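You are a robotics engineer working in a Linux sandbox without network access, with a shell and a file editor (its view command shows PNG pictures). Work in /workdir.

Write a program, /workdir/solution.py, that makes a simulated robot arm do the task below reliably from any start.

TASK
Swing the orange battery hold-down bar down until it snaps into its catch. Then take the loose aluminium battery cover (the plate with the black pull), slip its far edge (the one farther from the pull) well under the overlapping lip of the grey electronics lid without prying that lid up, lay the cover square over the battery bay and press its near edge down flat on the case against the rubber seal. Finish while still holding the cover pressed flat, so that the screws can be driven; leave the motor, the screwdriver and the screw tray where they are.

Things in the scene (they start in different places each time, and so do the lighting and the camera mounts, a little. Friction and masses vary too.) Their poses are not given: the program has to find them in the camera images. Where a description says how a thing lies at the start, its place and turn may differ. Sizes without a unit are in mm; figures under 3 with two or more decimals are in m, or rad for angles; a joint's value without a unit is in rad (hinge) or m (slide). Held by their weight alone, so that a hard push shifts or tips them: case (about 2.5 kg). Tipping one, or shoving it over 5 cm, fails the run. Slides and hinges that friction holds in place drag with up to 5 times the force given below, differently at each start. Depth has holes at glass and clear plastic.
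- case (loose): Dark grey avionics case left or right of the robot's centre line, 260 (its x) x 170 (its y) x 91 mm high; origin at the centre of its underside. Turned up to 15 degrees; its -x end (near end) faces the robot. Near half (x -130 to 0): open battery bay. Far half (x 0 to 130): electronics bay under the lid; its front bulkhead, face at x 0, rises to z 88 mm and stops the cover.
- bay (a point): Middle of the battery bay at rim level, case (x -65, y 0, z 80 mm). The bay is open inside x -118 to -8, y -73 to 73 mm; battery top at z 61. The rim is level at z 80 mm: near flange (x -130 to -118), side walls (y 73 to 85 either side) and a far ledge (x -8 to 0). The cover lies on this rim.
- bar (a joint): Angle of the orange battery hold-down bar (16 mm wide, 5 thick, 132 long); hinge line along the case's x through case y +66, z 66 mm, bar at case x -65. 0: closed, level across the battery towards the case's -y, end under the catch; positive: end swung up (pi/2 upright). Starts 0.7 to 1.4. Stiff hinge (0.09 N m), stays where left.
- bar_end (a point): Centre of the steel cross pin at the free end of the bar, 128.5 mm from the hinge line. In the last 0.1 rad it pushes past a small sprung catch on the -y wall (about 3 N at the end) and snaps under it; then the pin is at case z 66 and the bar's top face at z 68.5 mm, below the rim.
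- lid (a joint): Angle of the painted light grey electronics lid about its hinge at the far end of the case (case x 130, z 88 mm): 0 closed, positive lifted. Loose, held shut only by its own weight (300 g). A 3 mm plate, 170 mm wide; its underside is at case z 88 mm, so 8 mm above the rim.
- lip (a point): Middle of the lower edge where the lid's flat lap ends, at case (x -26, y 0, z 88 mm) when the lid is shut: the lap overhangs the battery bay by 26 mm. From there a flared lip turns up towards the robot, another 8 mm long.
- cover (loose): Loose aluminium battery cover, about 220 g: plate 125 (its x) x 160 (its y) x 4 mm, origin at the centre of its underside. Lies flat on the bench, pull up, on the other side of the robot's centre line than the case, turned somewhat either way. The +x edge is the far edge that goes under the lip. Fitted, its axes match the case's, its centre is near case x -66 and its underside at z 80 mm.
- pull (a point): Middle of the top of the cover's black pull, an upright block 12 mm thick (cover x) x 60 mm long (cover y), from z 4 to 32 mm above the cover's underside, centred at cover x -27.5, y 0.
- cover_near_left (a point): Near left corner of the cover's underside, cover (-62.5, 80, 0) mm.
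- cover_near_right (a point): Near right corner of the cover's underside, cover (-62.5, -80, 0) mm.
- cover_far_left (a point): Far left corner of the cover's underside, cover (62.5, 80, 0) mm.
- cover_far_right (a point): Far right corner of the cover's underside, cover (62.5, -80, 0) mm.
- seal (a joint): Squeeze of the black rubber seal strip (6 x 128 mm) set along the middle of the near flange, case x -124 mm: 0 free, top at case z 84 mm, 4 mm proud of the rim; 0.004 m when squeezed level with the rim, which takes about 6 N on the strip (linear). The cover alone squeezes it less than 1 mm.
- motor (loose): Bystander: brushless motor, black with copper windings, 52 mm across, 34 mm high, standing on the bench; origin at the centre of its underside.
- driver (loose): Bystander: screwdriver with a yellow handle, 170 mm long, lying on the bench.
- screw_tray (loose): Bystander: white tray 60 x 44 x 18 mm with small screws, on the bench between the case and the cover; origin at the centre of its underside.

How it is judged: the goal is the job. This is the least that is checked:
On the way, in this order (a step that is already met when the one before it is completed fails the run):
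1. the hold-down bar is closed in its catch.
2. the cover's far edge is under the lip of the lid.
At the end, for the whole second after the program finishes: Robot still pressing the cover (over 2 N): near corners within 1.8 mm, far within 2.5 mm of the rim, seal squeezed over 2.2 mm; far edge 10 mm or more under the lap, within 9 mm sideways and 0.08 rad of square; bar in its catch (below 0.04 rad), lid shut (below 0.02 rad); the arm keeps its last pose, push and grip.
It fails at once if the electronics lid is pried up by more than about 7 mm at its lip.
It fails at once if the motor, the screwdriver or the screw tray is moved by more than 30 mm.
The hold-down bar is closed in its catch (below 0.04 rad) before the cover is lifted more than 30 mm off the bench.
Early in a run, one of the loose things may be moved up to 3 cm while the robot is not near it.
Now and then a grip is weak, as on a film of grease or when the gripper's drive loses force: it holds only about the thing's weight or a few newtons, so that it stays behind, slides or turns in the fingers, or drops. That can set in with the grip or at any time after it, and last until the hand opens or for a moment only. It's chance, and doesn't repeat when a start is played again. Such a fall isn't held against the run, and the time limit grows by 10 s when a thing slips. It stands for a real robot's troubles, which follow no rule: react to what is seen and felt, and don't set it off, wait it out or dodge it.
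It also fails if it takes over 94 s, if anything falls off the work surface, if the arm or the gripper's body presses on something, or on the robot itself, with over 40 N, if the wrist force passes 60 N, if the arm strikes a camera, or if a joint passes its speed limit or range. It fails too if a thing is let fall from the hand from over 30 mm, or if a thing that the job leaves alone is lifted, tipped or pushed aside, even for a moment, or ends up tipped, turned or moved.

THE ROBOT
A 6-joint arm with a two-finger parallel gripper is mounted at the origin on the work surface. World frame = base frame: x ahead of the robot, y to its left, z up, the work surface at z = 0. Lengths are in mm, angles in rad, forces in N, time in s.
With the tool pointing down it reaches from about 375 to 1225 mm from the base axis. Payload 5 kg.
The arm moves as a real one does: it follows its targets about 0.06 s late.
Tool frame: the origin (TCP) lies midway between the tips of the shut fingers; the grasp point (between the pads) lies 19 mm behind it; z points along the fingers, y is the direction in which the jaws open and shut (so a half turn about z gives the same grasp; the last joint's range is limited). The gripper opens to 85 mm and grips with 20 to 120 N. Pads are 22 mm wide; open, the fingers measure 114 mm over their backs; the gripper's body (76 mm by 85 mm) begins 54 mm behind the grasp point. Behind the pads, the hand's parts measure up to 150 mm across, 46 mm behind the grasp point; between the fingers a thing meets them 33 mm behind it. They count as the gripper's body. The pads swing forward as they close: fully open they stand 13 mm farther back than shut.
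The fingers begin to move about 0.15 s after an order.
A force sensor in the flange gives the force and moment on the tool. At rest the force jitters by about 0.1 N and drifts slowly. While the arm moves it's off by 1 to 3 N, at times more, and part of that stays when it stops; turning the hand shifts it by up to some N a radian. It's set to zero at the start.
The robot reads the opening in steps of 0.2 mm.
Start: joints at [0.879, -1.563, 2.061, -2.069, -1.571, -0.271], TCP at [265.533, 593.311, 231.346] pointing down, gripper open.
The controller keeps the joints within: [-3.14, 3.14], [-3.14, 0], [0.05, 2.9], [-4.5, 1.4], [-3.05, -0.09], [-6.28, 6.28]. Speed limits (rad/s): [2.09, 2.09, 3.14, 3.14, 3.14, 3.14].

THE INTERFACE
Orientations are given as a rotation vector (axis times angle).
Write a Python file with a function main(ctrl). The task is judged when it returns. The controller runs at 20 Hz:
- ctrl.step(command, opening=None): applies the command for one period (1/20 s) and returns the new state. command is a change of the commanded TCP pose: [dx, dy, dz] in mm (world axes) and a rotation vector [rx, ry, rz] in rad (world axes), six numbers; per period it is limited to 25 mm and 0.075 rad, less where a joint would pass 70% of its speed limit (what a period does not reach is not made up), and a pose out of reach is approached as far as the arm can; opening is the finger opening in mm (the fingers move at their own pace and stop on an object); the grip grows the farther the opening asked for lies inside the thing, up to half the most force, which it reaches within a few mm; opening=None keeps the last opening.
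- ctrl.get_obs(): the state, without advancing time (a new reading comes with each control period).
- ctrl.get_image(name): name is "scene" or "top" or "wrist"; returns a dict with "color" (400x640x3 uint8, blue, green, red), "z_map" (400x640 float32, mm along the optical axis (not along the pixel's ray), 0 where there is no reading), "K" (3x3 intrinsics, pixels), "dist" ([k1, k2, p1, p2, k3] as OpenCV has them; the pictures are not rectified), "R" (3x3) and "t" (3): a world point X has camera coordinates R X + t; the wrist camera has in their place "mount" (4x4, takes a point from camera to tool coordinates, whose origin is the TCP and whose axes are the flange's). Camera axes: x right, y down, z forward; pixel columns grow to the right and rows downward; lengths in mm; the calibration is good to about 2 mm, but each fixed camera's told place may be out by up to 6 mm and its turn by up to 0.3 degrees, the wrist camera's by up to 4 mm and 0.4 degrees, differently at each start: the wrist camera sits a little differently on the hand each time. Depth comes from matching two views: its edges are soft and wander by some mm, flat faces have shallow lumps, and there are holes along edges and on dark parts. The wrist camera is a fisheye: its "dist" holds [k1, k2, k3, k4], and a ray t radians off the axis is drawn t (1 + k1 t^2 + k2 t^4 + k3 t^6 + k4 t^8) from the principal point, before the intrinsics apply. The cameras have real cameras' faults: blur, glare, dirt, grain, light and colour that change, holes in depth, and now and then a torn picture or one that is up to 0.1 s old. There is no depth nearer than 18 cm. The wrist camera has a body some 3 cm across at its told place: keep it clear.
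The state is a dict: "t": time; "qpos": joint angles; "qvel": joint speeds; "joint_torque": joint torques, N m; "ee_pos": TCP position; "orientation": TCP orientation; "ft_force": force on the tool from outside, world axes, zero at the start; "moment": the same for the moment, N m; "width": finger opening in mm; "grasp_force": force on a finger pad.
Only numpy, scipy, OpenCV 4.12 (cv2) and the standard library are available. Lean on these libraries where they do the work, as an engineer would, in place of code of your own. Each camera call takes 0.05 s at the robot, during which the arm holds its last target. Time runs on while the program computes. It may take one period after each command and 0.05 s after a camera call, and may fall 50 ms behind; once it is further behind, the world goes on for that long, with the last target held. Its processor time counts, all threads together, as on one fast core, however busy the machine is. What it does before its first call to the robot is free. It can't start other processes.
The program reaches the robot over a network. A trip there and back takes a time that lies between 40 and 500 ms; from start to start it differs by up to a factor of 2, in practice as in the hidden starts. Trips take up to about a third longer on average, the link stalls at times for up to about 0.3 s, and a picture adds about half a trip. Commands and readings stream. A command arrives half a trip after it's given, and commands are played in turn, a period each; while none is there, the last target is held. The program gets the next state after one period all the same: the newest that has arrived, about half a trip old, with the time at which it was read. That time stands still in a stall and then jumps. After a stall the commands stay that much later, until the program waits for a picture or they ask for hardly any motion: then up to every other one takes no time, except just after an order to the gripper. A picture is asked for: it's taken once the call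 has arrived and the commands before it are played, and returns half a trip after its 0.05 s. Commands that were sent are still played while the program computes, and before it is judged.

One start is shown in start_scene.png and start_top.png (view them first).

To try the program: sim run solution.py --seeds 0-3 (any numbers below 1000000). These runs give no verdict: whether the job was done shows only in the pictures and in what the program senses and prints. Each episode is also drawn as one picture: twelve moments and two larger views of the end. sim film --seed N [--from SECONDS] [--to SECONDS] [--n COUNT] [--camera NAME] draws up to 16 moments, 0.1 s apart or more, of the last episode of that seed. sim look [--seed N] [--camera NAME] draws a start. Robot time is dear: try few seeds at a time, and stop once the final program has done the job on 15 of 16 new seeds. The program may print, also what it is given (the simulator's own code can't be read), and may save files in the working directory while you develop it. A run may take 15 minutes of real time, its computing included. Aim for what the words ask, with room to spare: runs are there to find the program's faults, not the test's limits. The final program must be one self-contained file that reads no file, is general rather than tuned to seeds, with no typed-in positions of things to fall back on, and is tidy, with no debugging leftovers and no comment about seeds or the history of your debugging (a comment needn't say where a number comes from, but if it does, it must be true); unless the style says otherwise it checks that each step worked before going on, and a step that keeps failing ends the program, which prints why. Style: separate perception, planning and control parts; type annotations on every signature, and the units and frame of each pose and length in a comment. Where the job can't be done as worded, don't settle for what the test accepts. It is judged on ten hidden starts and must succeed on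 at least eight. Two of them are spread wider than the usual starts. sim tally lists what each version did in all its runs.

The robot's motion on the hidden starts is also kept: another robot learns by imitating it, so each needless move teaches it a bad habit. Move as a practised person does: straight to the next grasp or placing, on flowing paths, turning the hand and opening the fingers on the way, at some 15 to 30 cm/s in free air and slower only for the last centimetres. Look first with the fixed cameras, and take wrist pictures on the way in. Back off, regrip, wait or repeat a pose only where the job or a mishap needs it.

View /workdir/start_scene.png

View /workdir/start_top.png

```bash
cd /workdir; ls -la; sim --help; sim run --help; sim film --help; sim look --help; sim tally; nproc; python3 -V; python3 -c "import matplotlib; print(matplotlib.__version__)"
```

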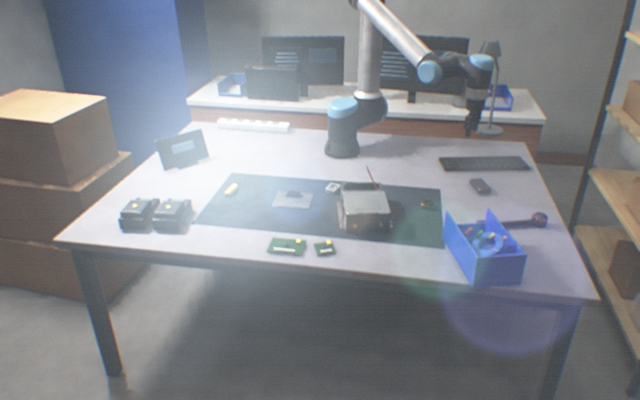

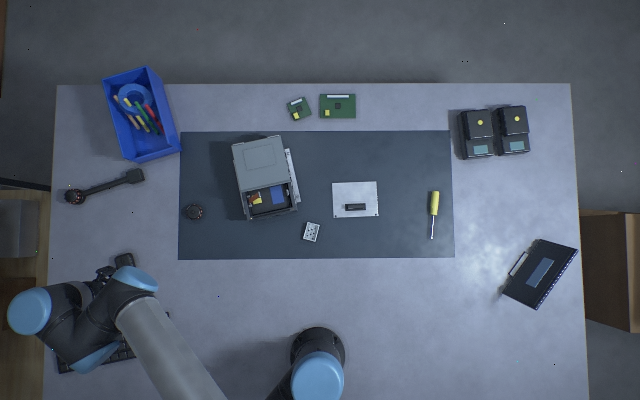

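```text
total 616
drwxr-xr-x  3 agent agent   4096 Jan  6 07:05 .
drwxr-xr-x 23 root  root    4096 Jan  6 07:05 ..
drwxr-xr-x  2 agent agent   4096 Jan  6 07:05 pics
-rw-r--r--  1 agent agent 316701 Jan  1  1970 start_scene.png
-rw-r--r--  1 agent agent 298191 Jan  1  1970 start_top.png
usage: sim [-h] {run,look,film,tally} ...

positional arguments:
  {run,look,film,tally}

options:
  -h, --help            show this help message and exit
usage: sim run [-h] [--seeds SEEDS] [--film] program

positional arguments:
  program

options:
  -h, --help     show this help message and exit
  --seeds SEEDS
  --film
usage: sim film [-h] [--seed SEED] [--from START] [--to STOP] [--n N]
                [--camera CAMERA]

options:
  -h, --help       show this help message and exit
  --seed SEED
  --from START
  --to STOP
  --n N
  --camera CAMERA
usage: sim look [-h] [--seed SEED] [--camera CAMERA]

options:
  -h, --help       show this help message and exit
  --seed SEED
  --camera CAMERA
no runs yet
4
Python 3.13.15
Traceback (most recent call last):
  File "<string>", line 1, in <module>
    import matplotlib; print(matplotlib.__version__)
    ^^^^^^^^^^^^^^^^^
ModuleNotFoundError: No module named 'matplotlib'
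```

```bash
cd /workdir; mkdir -p dev data; cat > dev/grab.py <<'E'
import pickle, numpy as np, os, time
def main(ctrl):
    o=ctrl.get_obs(); print(o)
    d={'obs':o}
    for n in ['top','scene','wrist']:
        d[n]=ctrl.get_image(n); print(n, ctrl.get_obs()['t'])
    for n in ['top','scene','wrist']:
        print(n,{k:v for k,v in d[n].items() if k not in('color','z_map')})
    for i in range(10):
        o=ctrl.step([0,0,2,0,0,0]); print(o['t'],o['ee_pos'])
    for i in range(14):
        o=ctrl.step([0,0,0,0,0,0]); print(o['t'],o['ee_pos'])
    print(os.getcwd())
    pickle.dump(d,open('data/g_%d.pkl'%len(os.listdir('data')),'wb'))
E
sim run dev/grab.py --seeds 0; ls data pics; sim look --seed 1; sim look --seed 2 --camera wrist
```

```text
seed 0: ran (3.93 s)
  peaks (forces smoothed over 0.04 s; joint_speed as a share of its limit): {'wrist_N': 0.67, 'joint_speed': 0.03}
  printed:
    {'t': 0.0, 'qpos': array([ 0.87898894, -1.56330608,  2.06122139, -2.06879588, -1.57079936,
           -0.27102893]), 'qvel': array([ 0.00013469, -0.00043944, -0.0022722 ,  0.00013281, -0.00298977,
            0.00032813]), 'joint_torque': array([ 5.44727709e-03, -4.22241252e+01, -4.14490401e+01, -4.11641357e+00,
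            2.31872455e-03,  3.10572765e-03]), 'ee_pos': array([265.53040677, 593.2978815 , 231.33615722]), 'orientation': array([-2.63636638e+00, -1.70851880e+00, -1.27669150e-04]), 'ft_force': array([0., 0., 0.]), 'moment': array([-7.95415457e-05, -1.11917496e-03,  6.77000572e-04]), 'grasp_force': 0.0, 'width': 85.32000000000001}
    top 0.2667
    scene 0.7167
    wrist 1.1333
    top {'K': array([[384.21666667,   0.        , 321.66666667],
           [  0.        , 384.09444444, 199.23888889],
           [  0.        ,   0.        ,   1.        ]]), 'dist': array([ 7.630e-03, -4.988e-02, -9.000e-05, -4.700e-04,  3.309e-02]), 'R': array([[-0.00734608, -0.99997157,  0.00169984],
           [-0.99551479,  0.00715298, -0.09433526],
           [ 0.09432042, -0.00238521, -0.99553903]]), 't': array([  -5.5200849 ,  549.09888998, 1330.56389946])}
    scene {'K': array([[478.3,   0. , 323.5],
           [  0. , 478.3, 172.7],
           [  0. ,   0. ,   1. ]]), 'dist': array([ 0.16, -0.22,  0.  ,  0.  ,  0.  ]), 'R': array([[-0.16508108,  0.98625229,  0.00739279],
           [ 0.45632642,  0.08302172, -0.88593092],
           [-0.87436516, -0.14287691, -0.46375829]]), 't': array([  75.67329354, -125.91286763, 2505.22301972])}
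    wrist {'K': array([[247.032,   0.   , 319.044],
           [  0.   , 247.128, 201.428],
           [  0.   ,   0.   ,   1.   ]]), 'dist': array([-0.02242,  0.00425, -0.00316,  0.00027]), 'mount': array([[ 6.22113506e-04, -9.61310523e-01, -2.75466318e-01,
             6.91460064e+01],
           [ 9.99999614e-01,  7.68751344e-04, -4.24354930e-04,
             1.18273351e+01],
           [ 6.19701962e-04, -2.75465947e-01,  9.61310630e-01,
            -1.43998659e+02],
           [ 0.00000000e+00,  0.00000000e+00,  0.00000000e+00,
             1.00000000e+00]])}
    1.1833 [265.54015875 593.32106033 231.35675234]
    1.25 [265.53422244 593.3097897  231.34286625]
    1.2833 [265.52867042 593.30742706 231.32937874]
    1.3333 [265.53431662 593.3064056  231.34064749]
    1.4 [265.53250997 593.31304949 231.34454102]
    1.4333 [265.5236136  593.3157888  231.38950643]
    1.4833 [265.43373037 593.16904064 232.22145852]
    1.5333 [265.46867723 593.21621569 234.11631463]
    1.6 [265.53420096 593.31558691 236.83079873]
    1.6667 [265.57473752 593.35440989 239.01495954]
    1.7167 [265.53229059 593.31380795 240.19270438]
    1.7333 [265.51208389 593.29473774 240.70683717]
    1.7833 [265.49237089 593.26661709 242.57461199]
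    1.85 [265.51942335 593.30657507 245.27883955]
    1.9083 [265.53544792 593.33026745 247.63562769]
    1.95 [265.53068038 593.29375963 249.29700311]
    2.0 [265.5847419  593.37525476 251.02185527]
    2.0667 [265.63085225 593.44247671 251.57378701]
    2.0833 [265.61305425 593.41058913 251.54930487]
    2.1333 [265.55553857 593.33632223 251.44556505]
    2.2083 [265.53809264 593.31140501 251.37449662]
    2.2333 [265.5316395  593.30714879 251.36217908]
    2.3 [265.52938719 593.31580563 251.35326647]
    2.35 [265.51984041 593.30462897 251.34144241]
    /workdir
seed 0 drawn, picture: /workdir/pics/film_1_0.png
1 run
data:
g_0.pkl

pics:
film_1_0.png
picture: /workdir/pics/look_1.png
picture: /workdir/pics/look_2.png
```

View /workdir/pics/film_1_0.png

View /workdir/pics/look_1.png

View /workdir/pics/look_2.png

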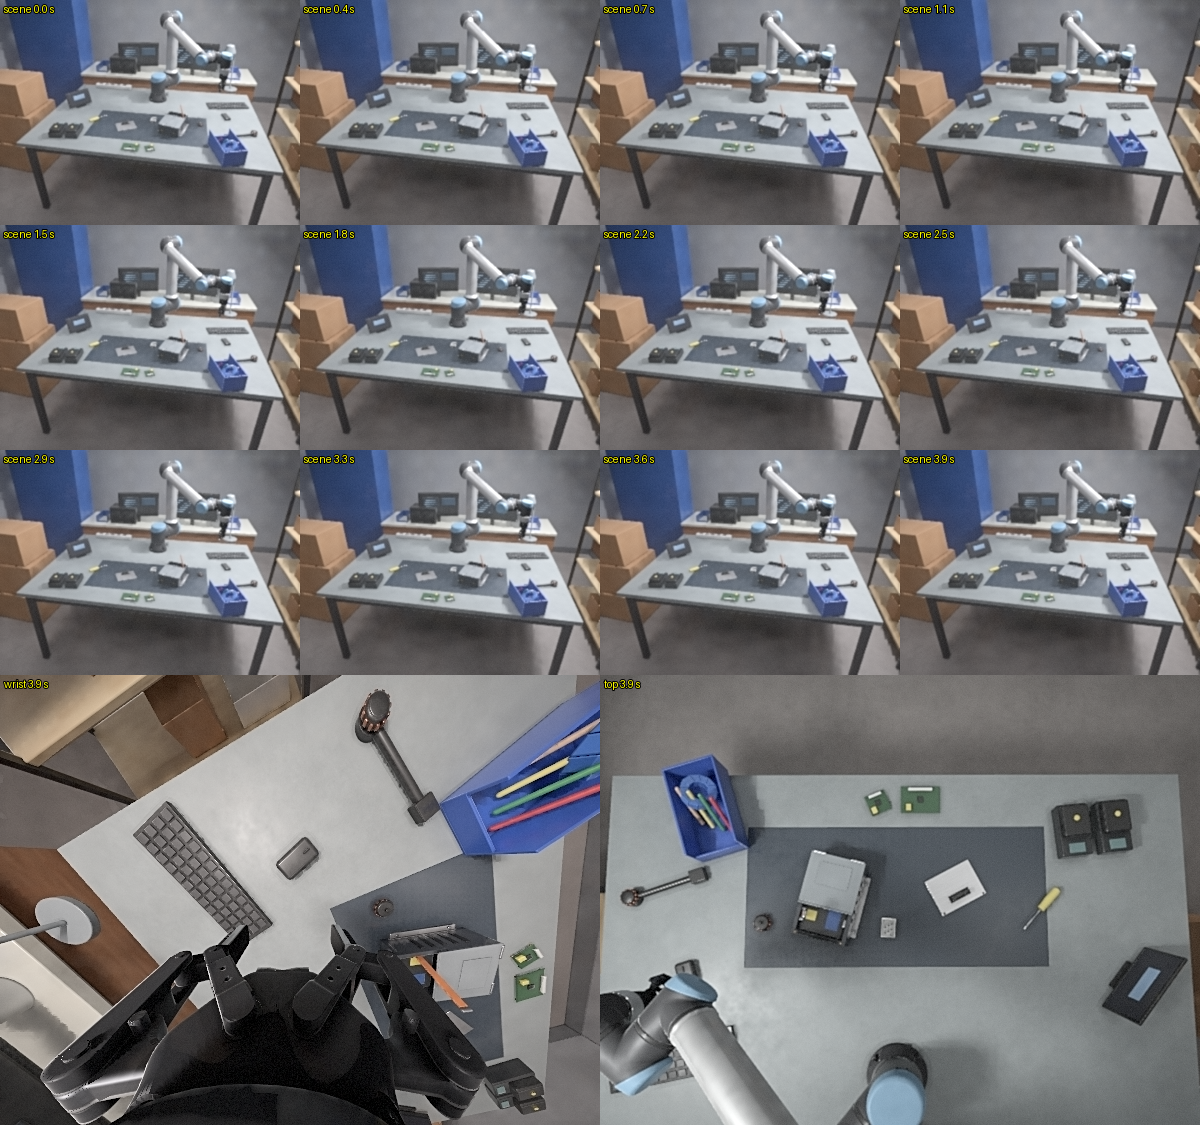

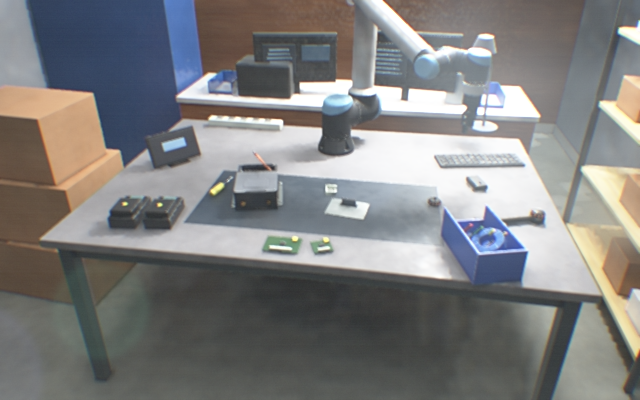

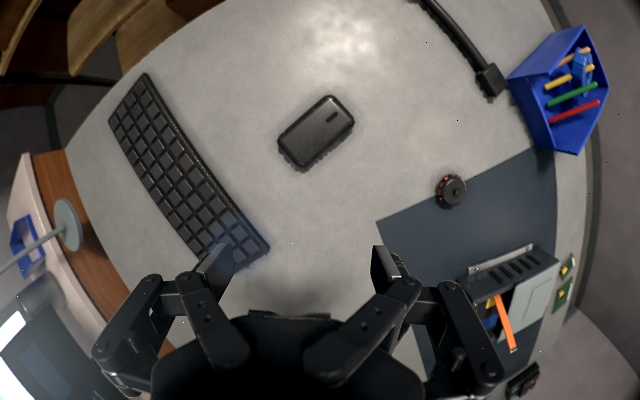

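```bash
cd /workdir; cat > dev/u.py <<'E'
import pickle, numpy as np, cv2
from scipy.spatial.transform import Rotation as Rot
def cloud(im):
    h,w=im['z_map'].shape
    uv=np.stack(np.meshgrid(np.arange(w),np.arange(h)),-1).reshape(-1,1,2).astype(np.float64)
    n=cv2.undistortPoints(uv,im['K'],im['dist']).reshape(h,w,2)
    z=im['z_map']
    P=np.dstack([n*z[...,None],z])
    return (P-im['t'])@im['R']
E
python3 - <<'E'
import sys; sys.path.insert(0,'dev')
from u import *
d=pickle.load(open('data/g_0.pkl','rb'))
im=d['top']; P=cloud(im)
print(-im['R'].T@im['t'], -d['scene']['R'].T@d['scene']['t'])
z=P[...,2]; v=cv2.applyColorMap(np.clip((z+10)*2.2,0,255).astype(np.uint8),cv2.COLORMAP_TURBO); v[im['z_map']==0]=0
s=np.s_[110:280,160:480]
o=np.vstack([cv2.resize(im['color'][s],None,fx=4,fy=4,interpolation=cv2.INTER_CUBIC),cv2.resize(v[s],None,fx=4,fy=4,interpolation=cv2.INTER_NEAREST)])
cv2.imwrite('pics/a.png',o)
print(P[130,180],P[258,450])
np.set_printoptions(linewidth=250,precision=0,suppress=True)
print(z[130:260:10,180:460:10])
E
```

View /workdir/pics/a.png

```text
[ 421.09617234   -6.27394848 1376.4370687 ] [2260.42932388  293.75907418 1049.70841391]
[806.641658   502.58910431  10.59158119] [ 338.71561056 -463.22775728    1.22447153]
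[[  11.    5.    2.    8.    3.    5.    5.    1.   -2.    4.    6.    5.    7.   10.   -2.    0.    1.   -0.   -2.   -3.    5.    2.   -2.    3.   -4.    1.    5.    1.]
 [  44.    6.   -2.    7.   -0.    2.    2.   -4.    2.    7.    6.    9.   -3.   11.   -0.   -2.    3.    5.    4.    2.    8.    9.    1.   -3.    4.   -5.   -4.   -5.]
 [  47.    3.    3.    6.    2.    0.    2.    4.    1.   -1.    4.    1.    6.    3.    1.    8.    6.    5.    2.    3.    8.    5.   -0.   -2.    2.    5.    5.    3.]
 [   5.    4.    1.    7.    6.    6. 1376.   93.   85.   16.   11.    0.   -1.    4.    1.    6.   -3.    3.    7.    4.    1.    4.    6.    1.   -3.    4.    2.   -2.]
 [   4.    6.    2.    9.    7.    7.   90.   98.   96.   99.   97.   84.    1.   -0.    4.    1.   -0.    2.    7.    4.    6.    5.    5.    3.    2.   11.    6.   -0.]
 [   2.    3.    3.    9.   11.   -4.   97.   97.   98.   96.   95.   28.   -1.    8.    1.    3.    2.   12.    4.   10.    3.    6.    7.    4.    3.   -1.   -1.    2.]
 [  -2.    1.    2.   -1.    8.   20.   93.   93.   93.   90.   91.   11.    6.    5.    6.    4.    3.    6.   14.    2.   20.    9.    1.   15.    9.    6.    3.   12.]
 [   3.    2.    4.    1.    1.   71.   93.   94.   94.   92.   94.    5.   -4.    4.    6.    1.    2.    9.   13.   21.    8.   11.    4.   -2.    3.   -1.    2.    7.]
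 [   4.    7.    2.    4.    0.   81.   64.   64.   74.   83.   80.    5.    4.    4.    2.   -5.    2.    2.    6.    7.   -2.    3.    5.   -1.    4.   -1.    2.    8.]
 [   2.   22.   29.    6.   -4.   59.   66.   69.   64.   73. 1376.   -3.    5.    0.    2.    2.    2.    7.    5.    3.    4.    6.    2.    3.    5.    6.    6.    1.]
 [   2.    5.   13.    3.    3. 1376.   60.   51.   62.   64.   12.    1.   -0.    5.    2.    4.   -0.    6.    6.    6.    2.    7.   -5.    4.   -4.    4.   -5.   -1.]
 [   3.    4.    4.    3.    1.   -1.    9.    7.   18. 1376.    7.    4.    6.    6.   -1.    5.   10.    6.    3.   -2.    5.    0.   10.    7.    5.   -1.   -2.   -2.]
 [  -3.    1.    2.    8.    4.    3.    5.    7.   -1.    5.   -2.    0.   -1.    4.   -0.    6.    5.    2.    0.    4.    6.    5.    7.    3.    3.    0.   -1.    2.]]
```

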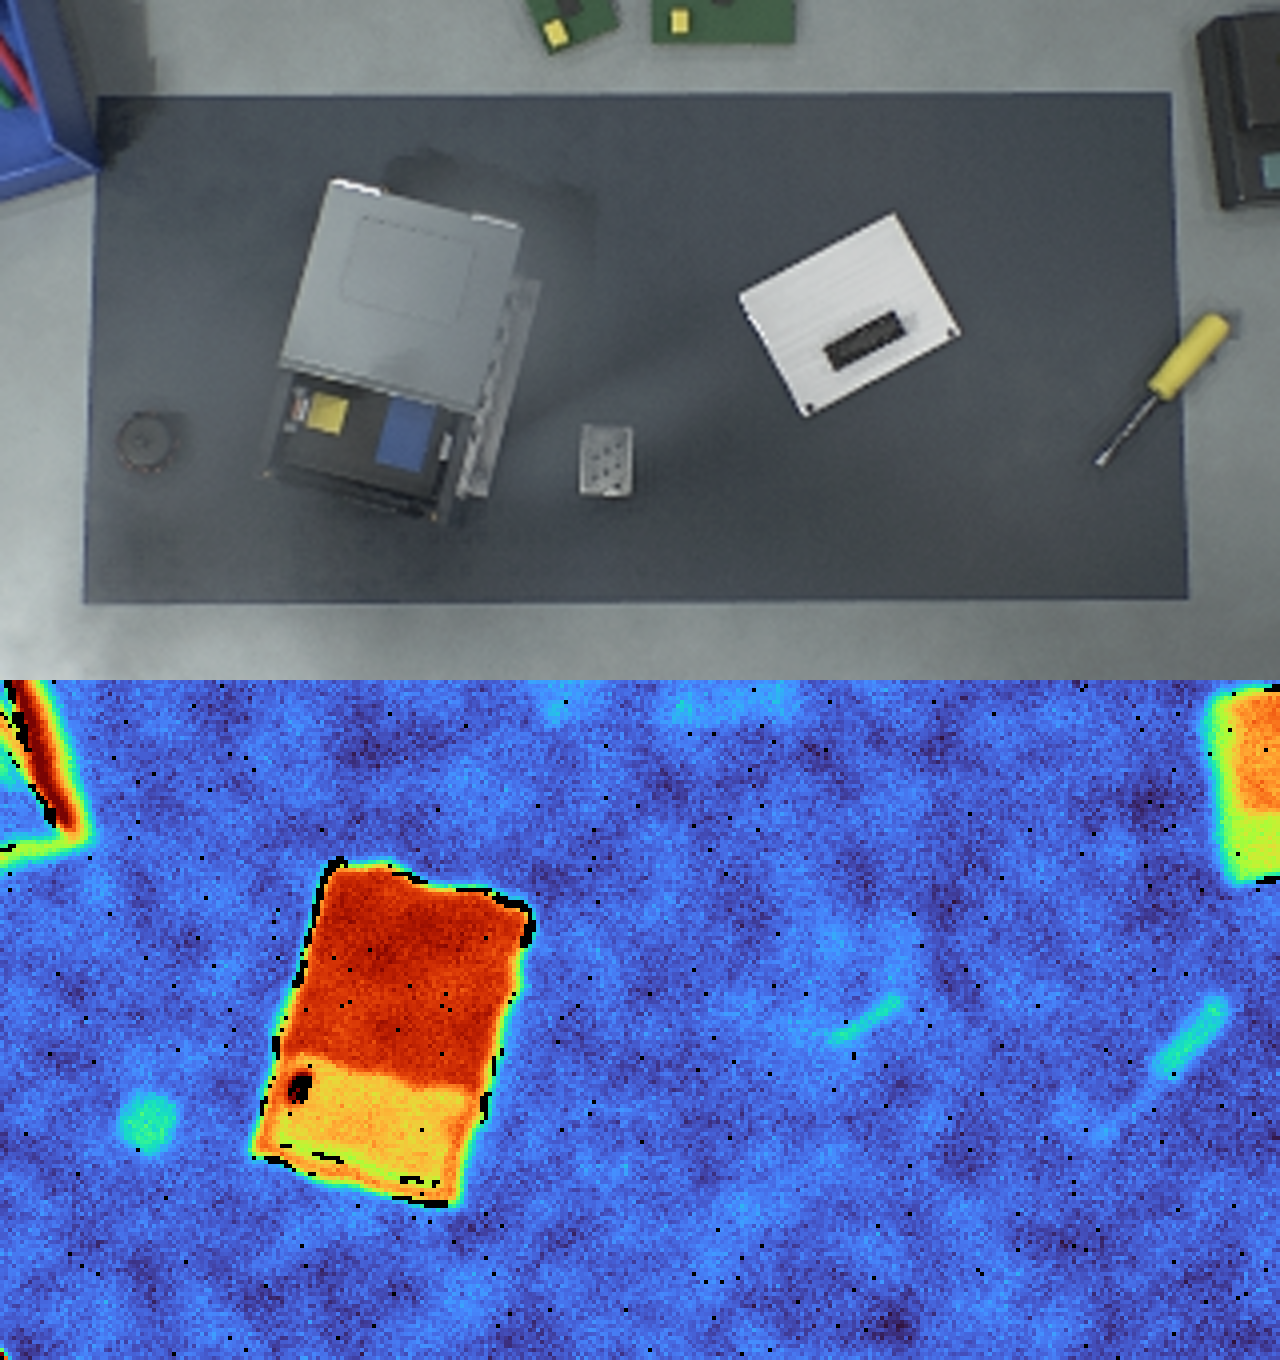

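```bash
cd /workdir; cat > dev/ex1.py <<'E'
import pickle, numpy as np, cv2, os
from scipy.spatial.transform import Rotation as Rot
def down(yaw):
    c,s=np.cos(yaw),np.sin(yaw)
    return np.array([[-s,c,0],[c,s,0],[0,0,-1.]]).T
class A:
    def __init__(s,c):
        s.c=c;o=c.get_obs();s.p=o['ee_pos'].copy();s.R=Rot.from_rotvec(o['orientation']);s.log=[];s.pics=[]
    def to(s,p,R,op=None):
        o=s.c.step(np.r_[p-s.p,(R*s.R.inv()).as_rotvec()],op);s.p=p.copy();s.R=R;s.log.append((s.p,R.as_rotvec(),o));return o
    def move(s,p,R,v=200,op=None):
        R=Rot.from_matrix(R);p0=s.p;R0=s.R;w=(R*R0.inv()).as_rotvec()
        n=int(max(np.linalg.norm(p-p0)/v,np.linalg.norm(w)/.7,.3)*20*1.4)
        for i in range(1,n+1):
            u=i/n;u=u*u*(3-2*u);s.to(p0+(p-p0)*u,Rot.from_rotvec(w*u)*R0,op)
    def wait(s,n,op=None):
        for i in range(n):o=s.to(s.p,s.R,op)
        return o
    def pic(s,n,tag):
        s.wait(3);im=s.c.get_image(n);s.pics.append((tag,im,s.p,s.R.as_matrix(),s.c.get_obs()))
def main(ctrl):
    a=A(ctrl); a.pic('top','top')
    cy=CY;co=np.array(CO);Rc=Rot.from_euler('z',cy).as_matrix();C=lambda *v:co+Rc@np.array(v,float)
    vy=VY;vo=np.array(VO);Rv=Rot.from_euler('z',vy).as_matrix();V=lambda *v:vo+Rv@np.array(v,float)
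    a.move(C(-65,130,235),down(cy),op=0);a.pic('wrist','c1')
    a.move(C(-65,80,225),down(cy));a.pic('wrist','c2')
    a.move(C(-65,0,235),down(cy));a.pic('wrist','c3');a.pic('top','c3top')
    a.move(V(-27.5,80,200),down(vy),op=45);a.pic('wrist','v0')
    a.move(V(-27.5,30,110),down(vy));a.pic('wrist','v1');a.pic('top','v1top')
    a.move(V(-27.5,0,60),down(vy));a.pic('wrist','v2')
    pickle.dump((a.log,a.pics),open('data/ex1.pkl','wb'))
E
python3 - <<'E'
import sys; sys.path.insert(0,'dev')
from u import *
d=pickle.load(open('data/g_0.pkl','rb'))
im=d['top']
def W(u,v,z):
    n=cv2.undistortPoints(np.array([[[160+(u+.5)/4-.5,110+(v+.5)/4-.5]]]),im['K'],im['dist']).ravel()
    r=im['R'].T@np.r_[n,1];c=-im['R'].T@im['t'];return c+r*(z-c[2])/r[2]
L=[W(330,180,91),W(522,228,91),W(474,414,91),W(280,366,91)];print(L)
yaw=np.arctan2(*(L[0]-L[3]+L[1]-L[2])[[1,0]]);co=(L[0]+L[1])/2-130*np.array([np.cos(yaw),np.sin(yaw),0]);co[2]=0
Q=[W(740,296,4),W(893,212,4),W(961,333,4),W(805,417,4)];print(Q)
vy=np.arctan2(*(Q[0]-Q[3]+Q[1]-Q[2])[[1,0]]);vo=np.mean(Q,0);vo[2]=0
print(yaw,co,vy,vo)
s=open('dev/ex1.py').read().replace('=CY',f'={yaw}').replace('(CO)',f'({co.tolist()})').replace('=VY',f'={vy}').replace('(VO)',f'({vo.tolist()})')
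open('dev/ex1.py','w').write(s)
E
sim run dev/ex1.py --seeds 0
python3 - <<'E'
import sys; sys.path.insert(0,'dev')
from u import *
log,pics=pickle.load(open('data/ex1.pkl','rb'))
ims=[p[1]['color'] for p in pics[1:]]
cv2.imwrite('pics/a.png',np.vstack([np.hstack(ims[i:i+2]) for i in range(0,8,2)]))
for t,im,p,R,o in pics: print(t,o['t'],(o['ee_pos']-p).round(2),o['ft_force'].round(2),o['width'])
E
```

View /workdir/pics/a.png

```text
[array([697.00682369, 259.53829907,  91.        ]), array([654.62976837,  96.64296437,  91.        ]), array([497.21807914, 136.7468312 ,  91.        ]), array([538.73492443, 299.5397834 ,  91.        ])]
[array([607.04489297, -92.6821309 ,   4.        ]), array([ 682.75709458, -232.22273102,    4.        ]), array([ 572.08556197, -290.89250009,    4.        ]), array([ 497.53025028, -149.38224599,    4.        ])]
-0.24850685524483224 [549.81179835 210.06503619   0.        ] 0.48263541310598 [ 589.85444995 -191.294902      0.        ]
seed 0: ran (13.81 s)
  peaks (forces smoothed over 0.04 s; joint_speed as a share of its limit): {'wrist_N': 3.03, 'joint_speed': 0.27}
seed 0 drawn, picture: /workdir/pics/film_2_0.png
1 run
top 0.4917 [0.   0.03 0.02] [-0.06  0.07 -0.09] 85.32000000000001
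c1 3.5083 [0.01 0.01 0.01] [-1.82  0.37 -0.06] 0.0
c2 4.525 [0.01 0.01 0.03] [-1.48  0.5  -0.29] 0.0
c3 5.6833 [-0.    0.01  0.02] [-1.46  0.25  0.04] 0.0
c3top 6.2667 [-0.01  0.01  0.  ] [-1.53  0.06 -0.16] 0.0
v0 9.4083 [-0.    0.01  0.  ] [-7.68 -1.6   0.02] 45.00000000000001
v1 10.7417 [-0.01  0.   -0.  ] [-7.48 -1.79  0.08] 45.00000000000001
v1top 11.3583 [-0.01  0.   -0.01] [-7.69 -1.58  0.04] 45.00000000000001
v2 12.3833 [-0.    0.01 -0.01] [-7.76 -1.39  0.17] 45.00000000000001
```

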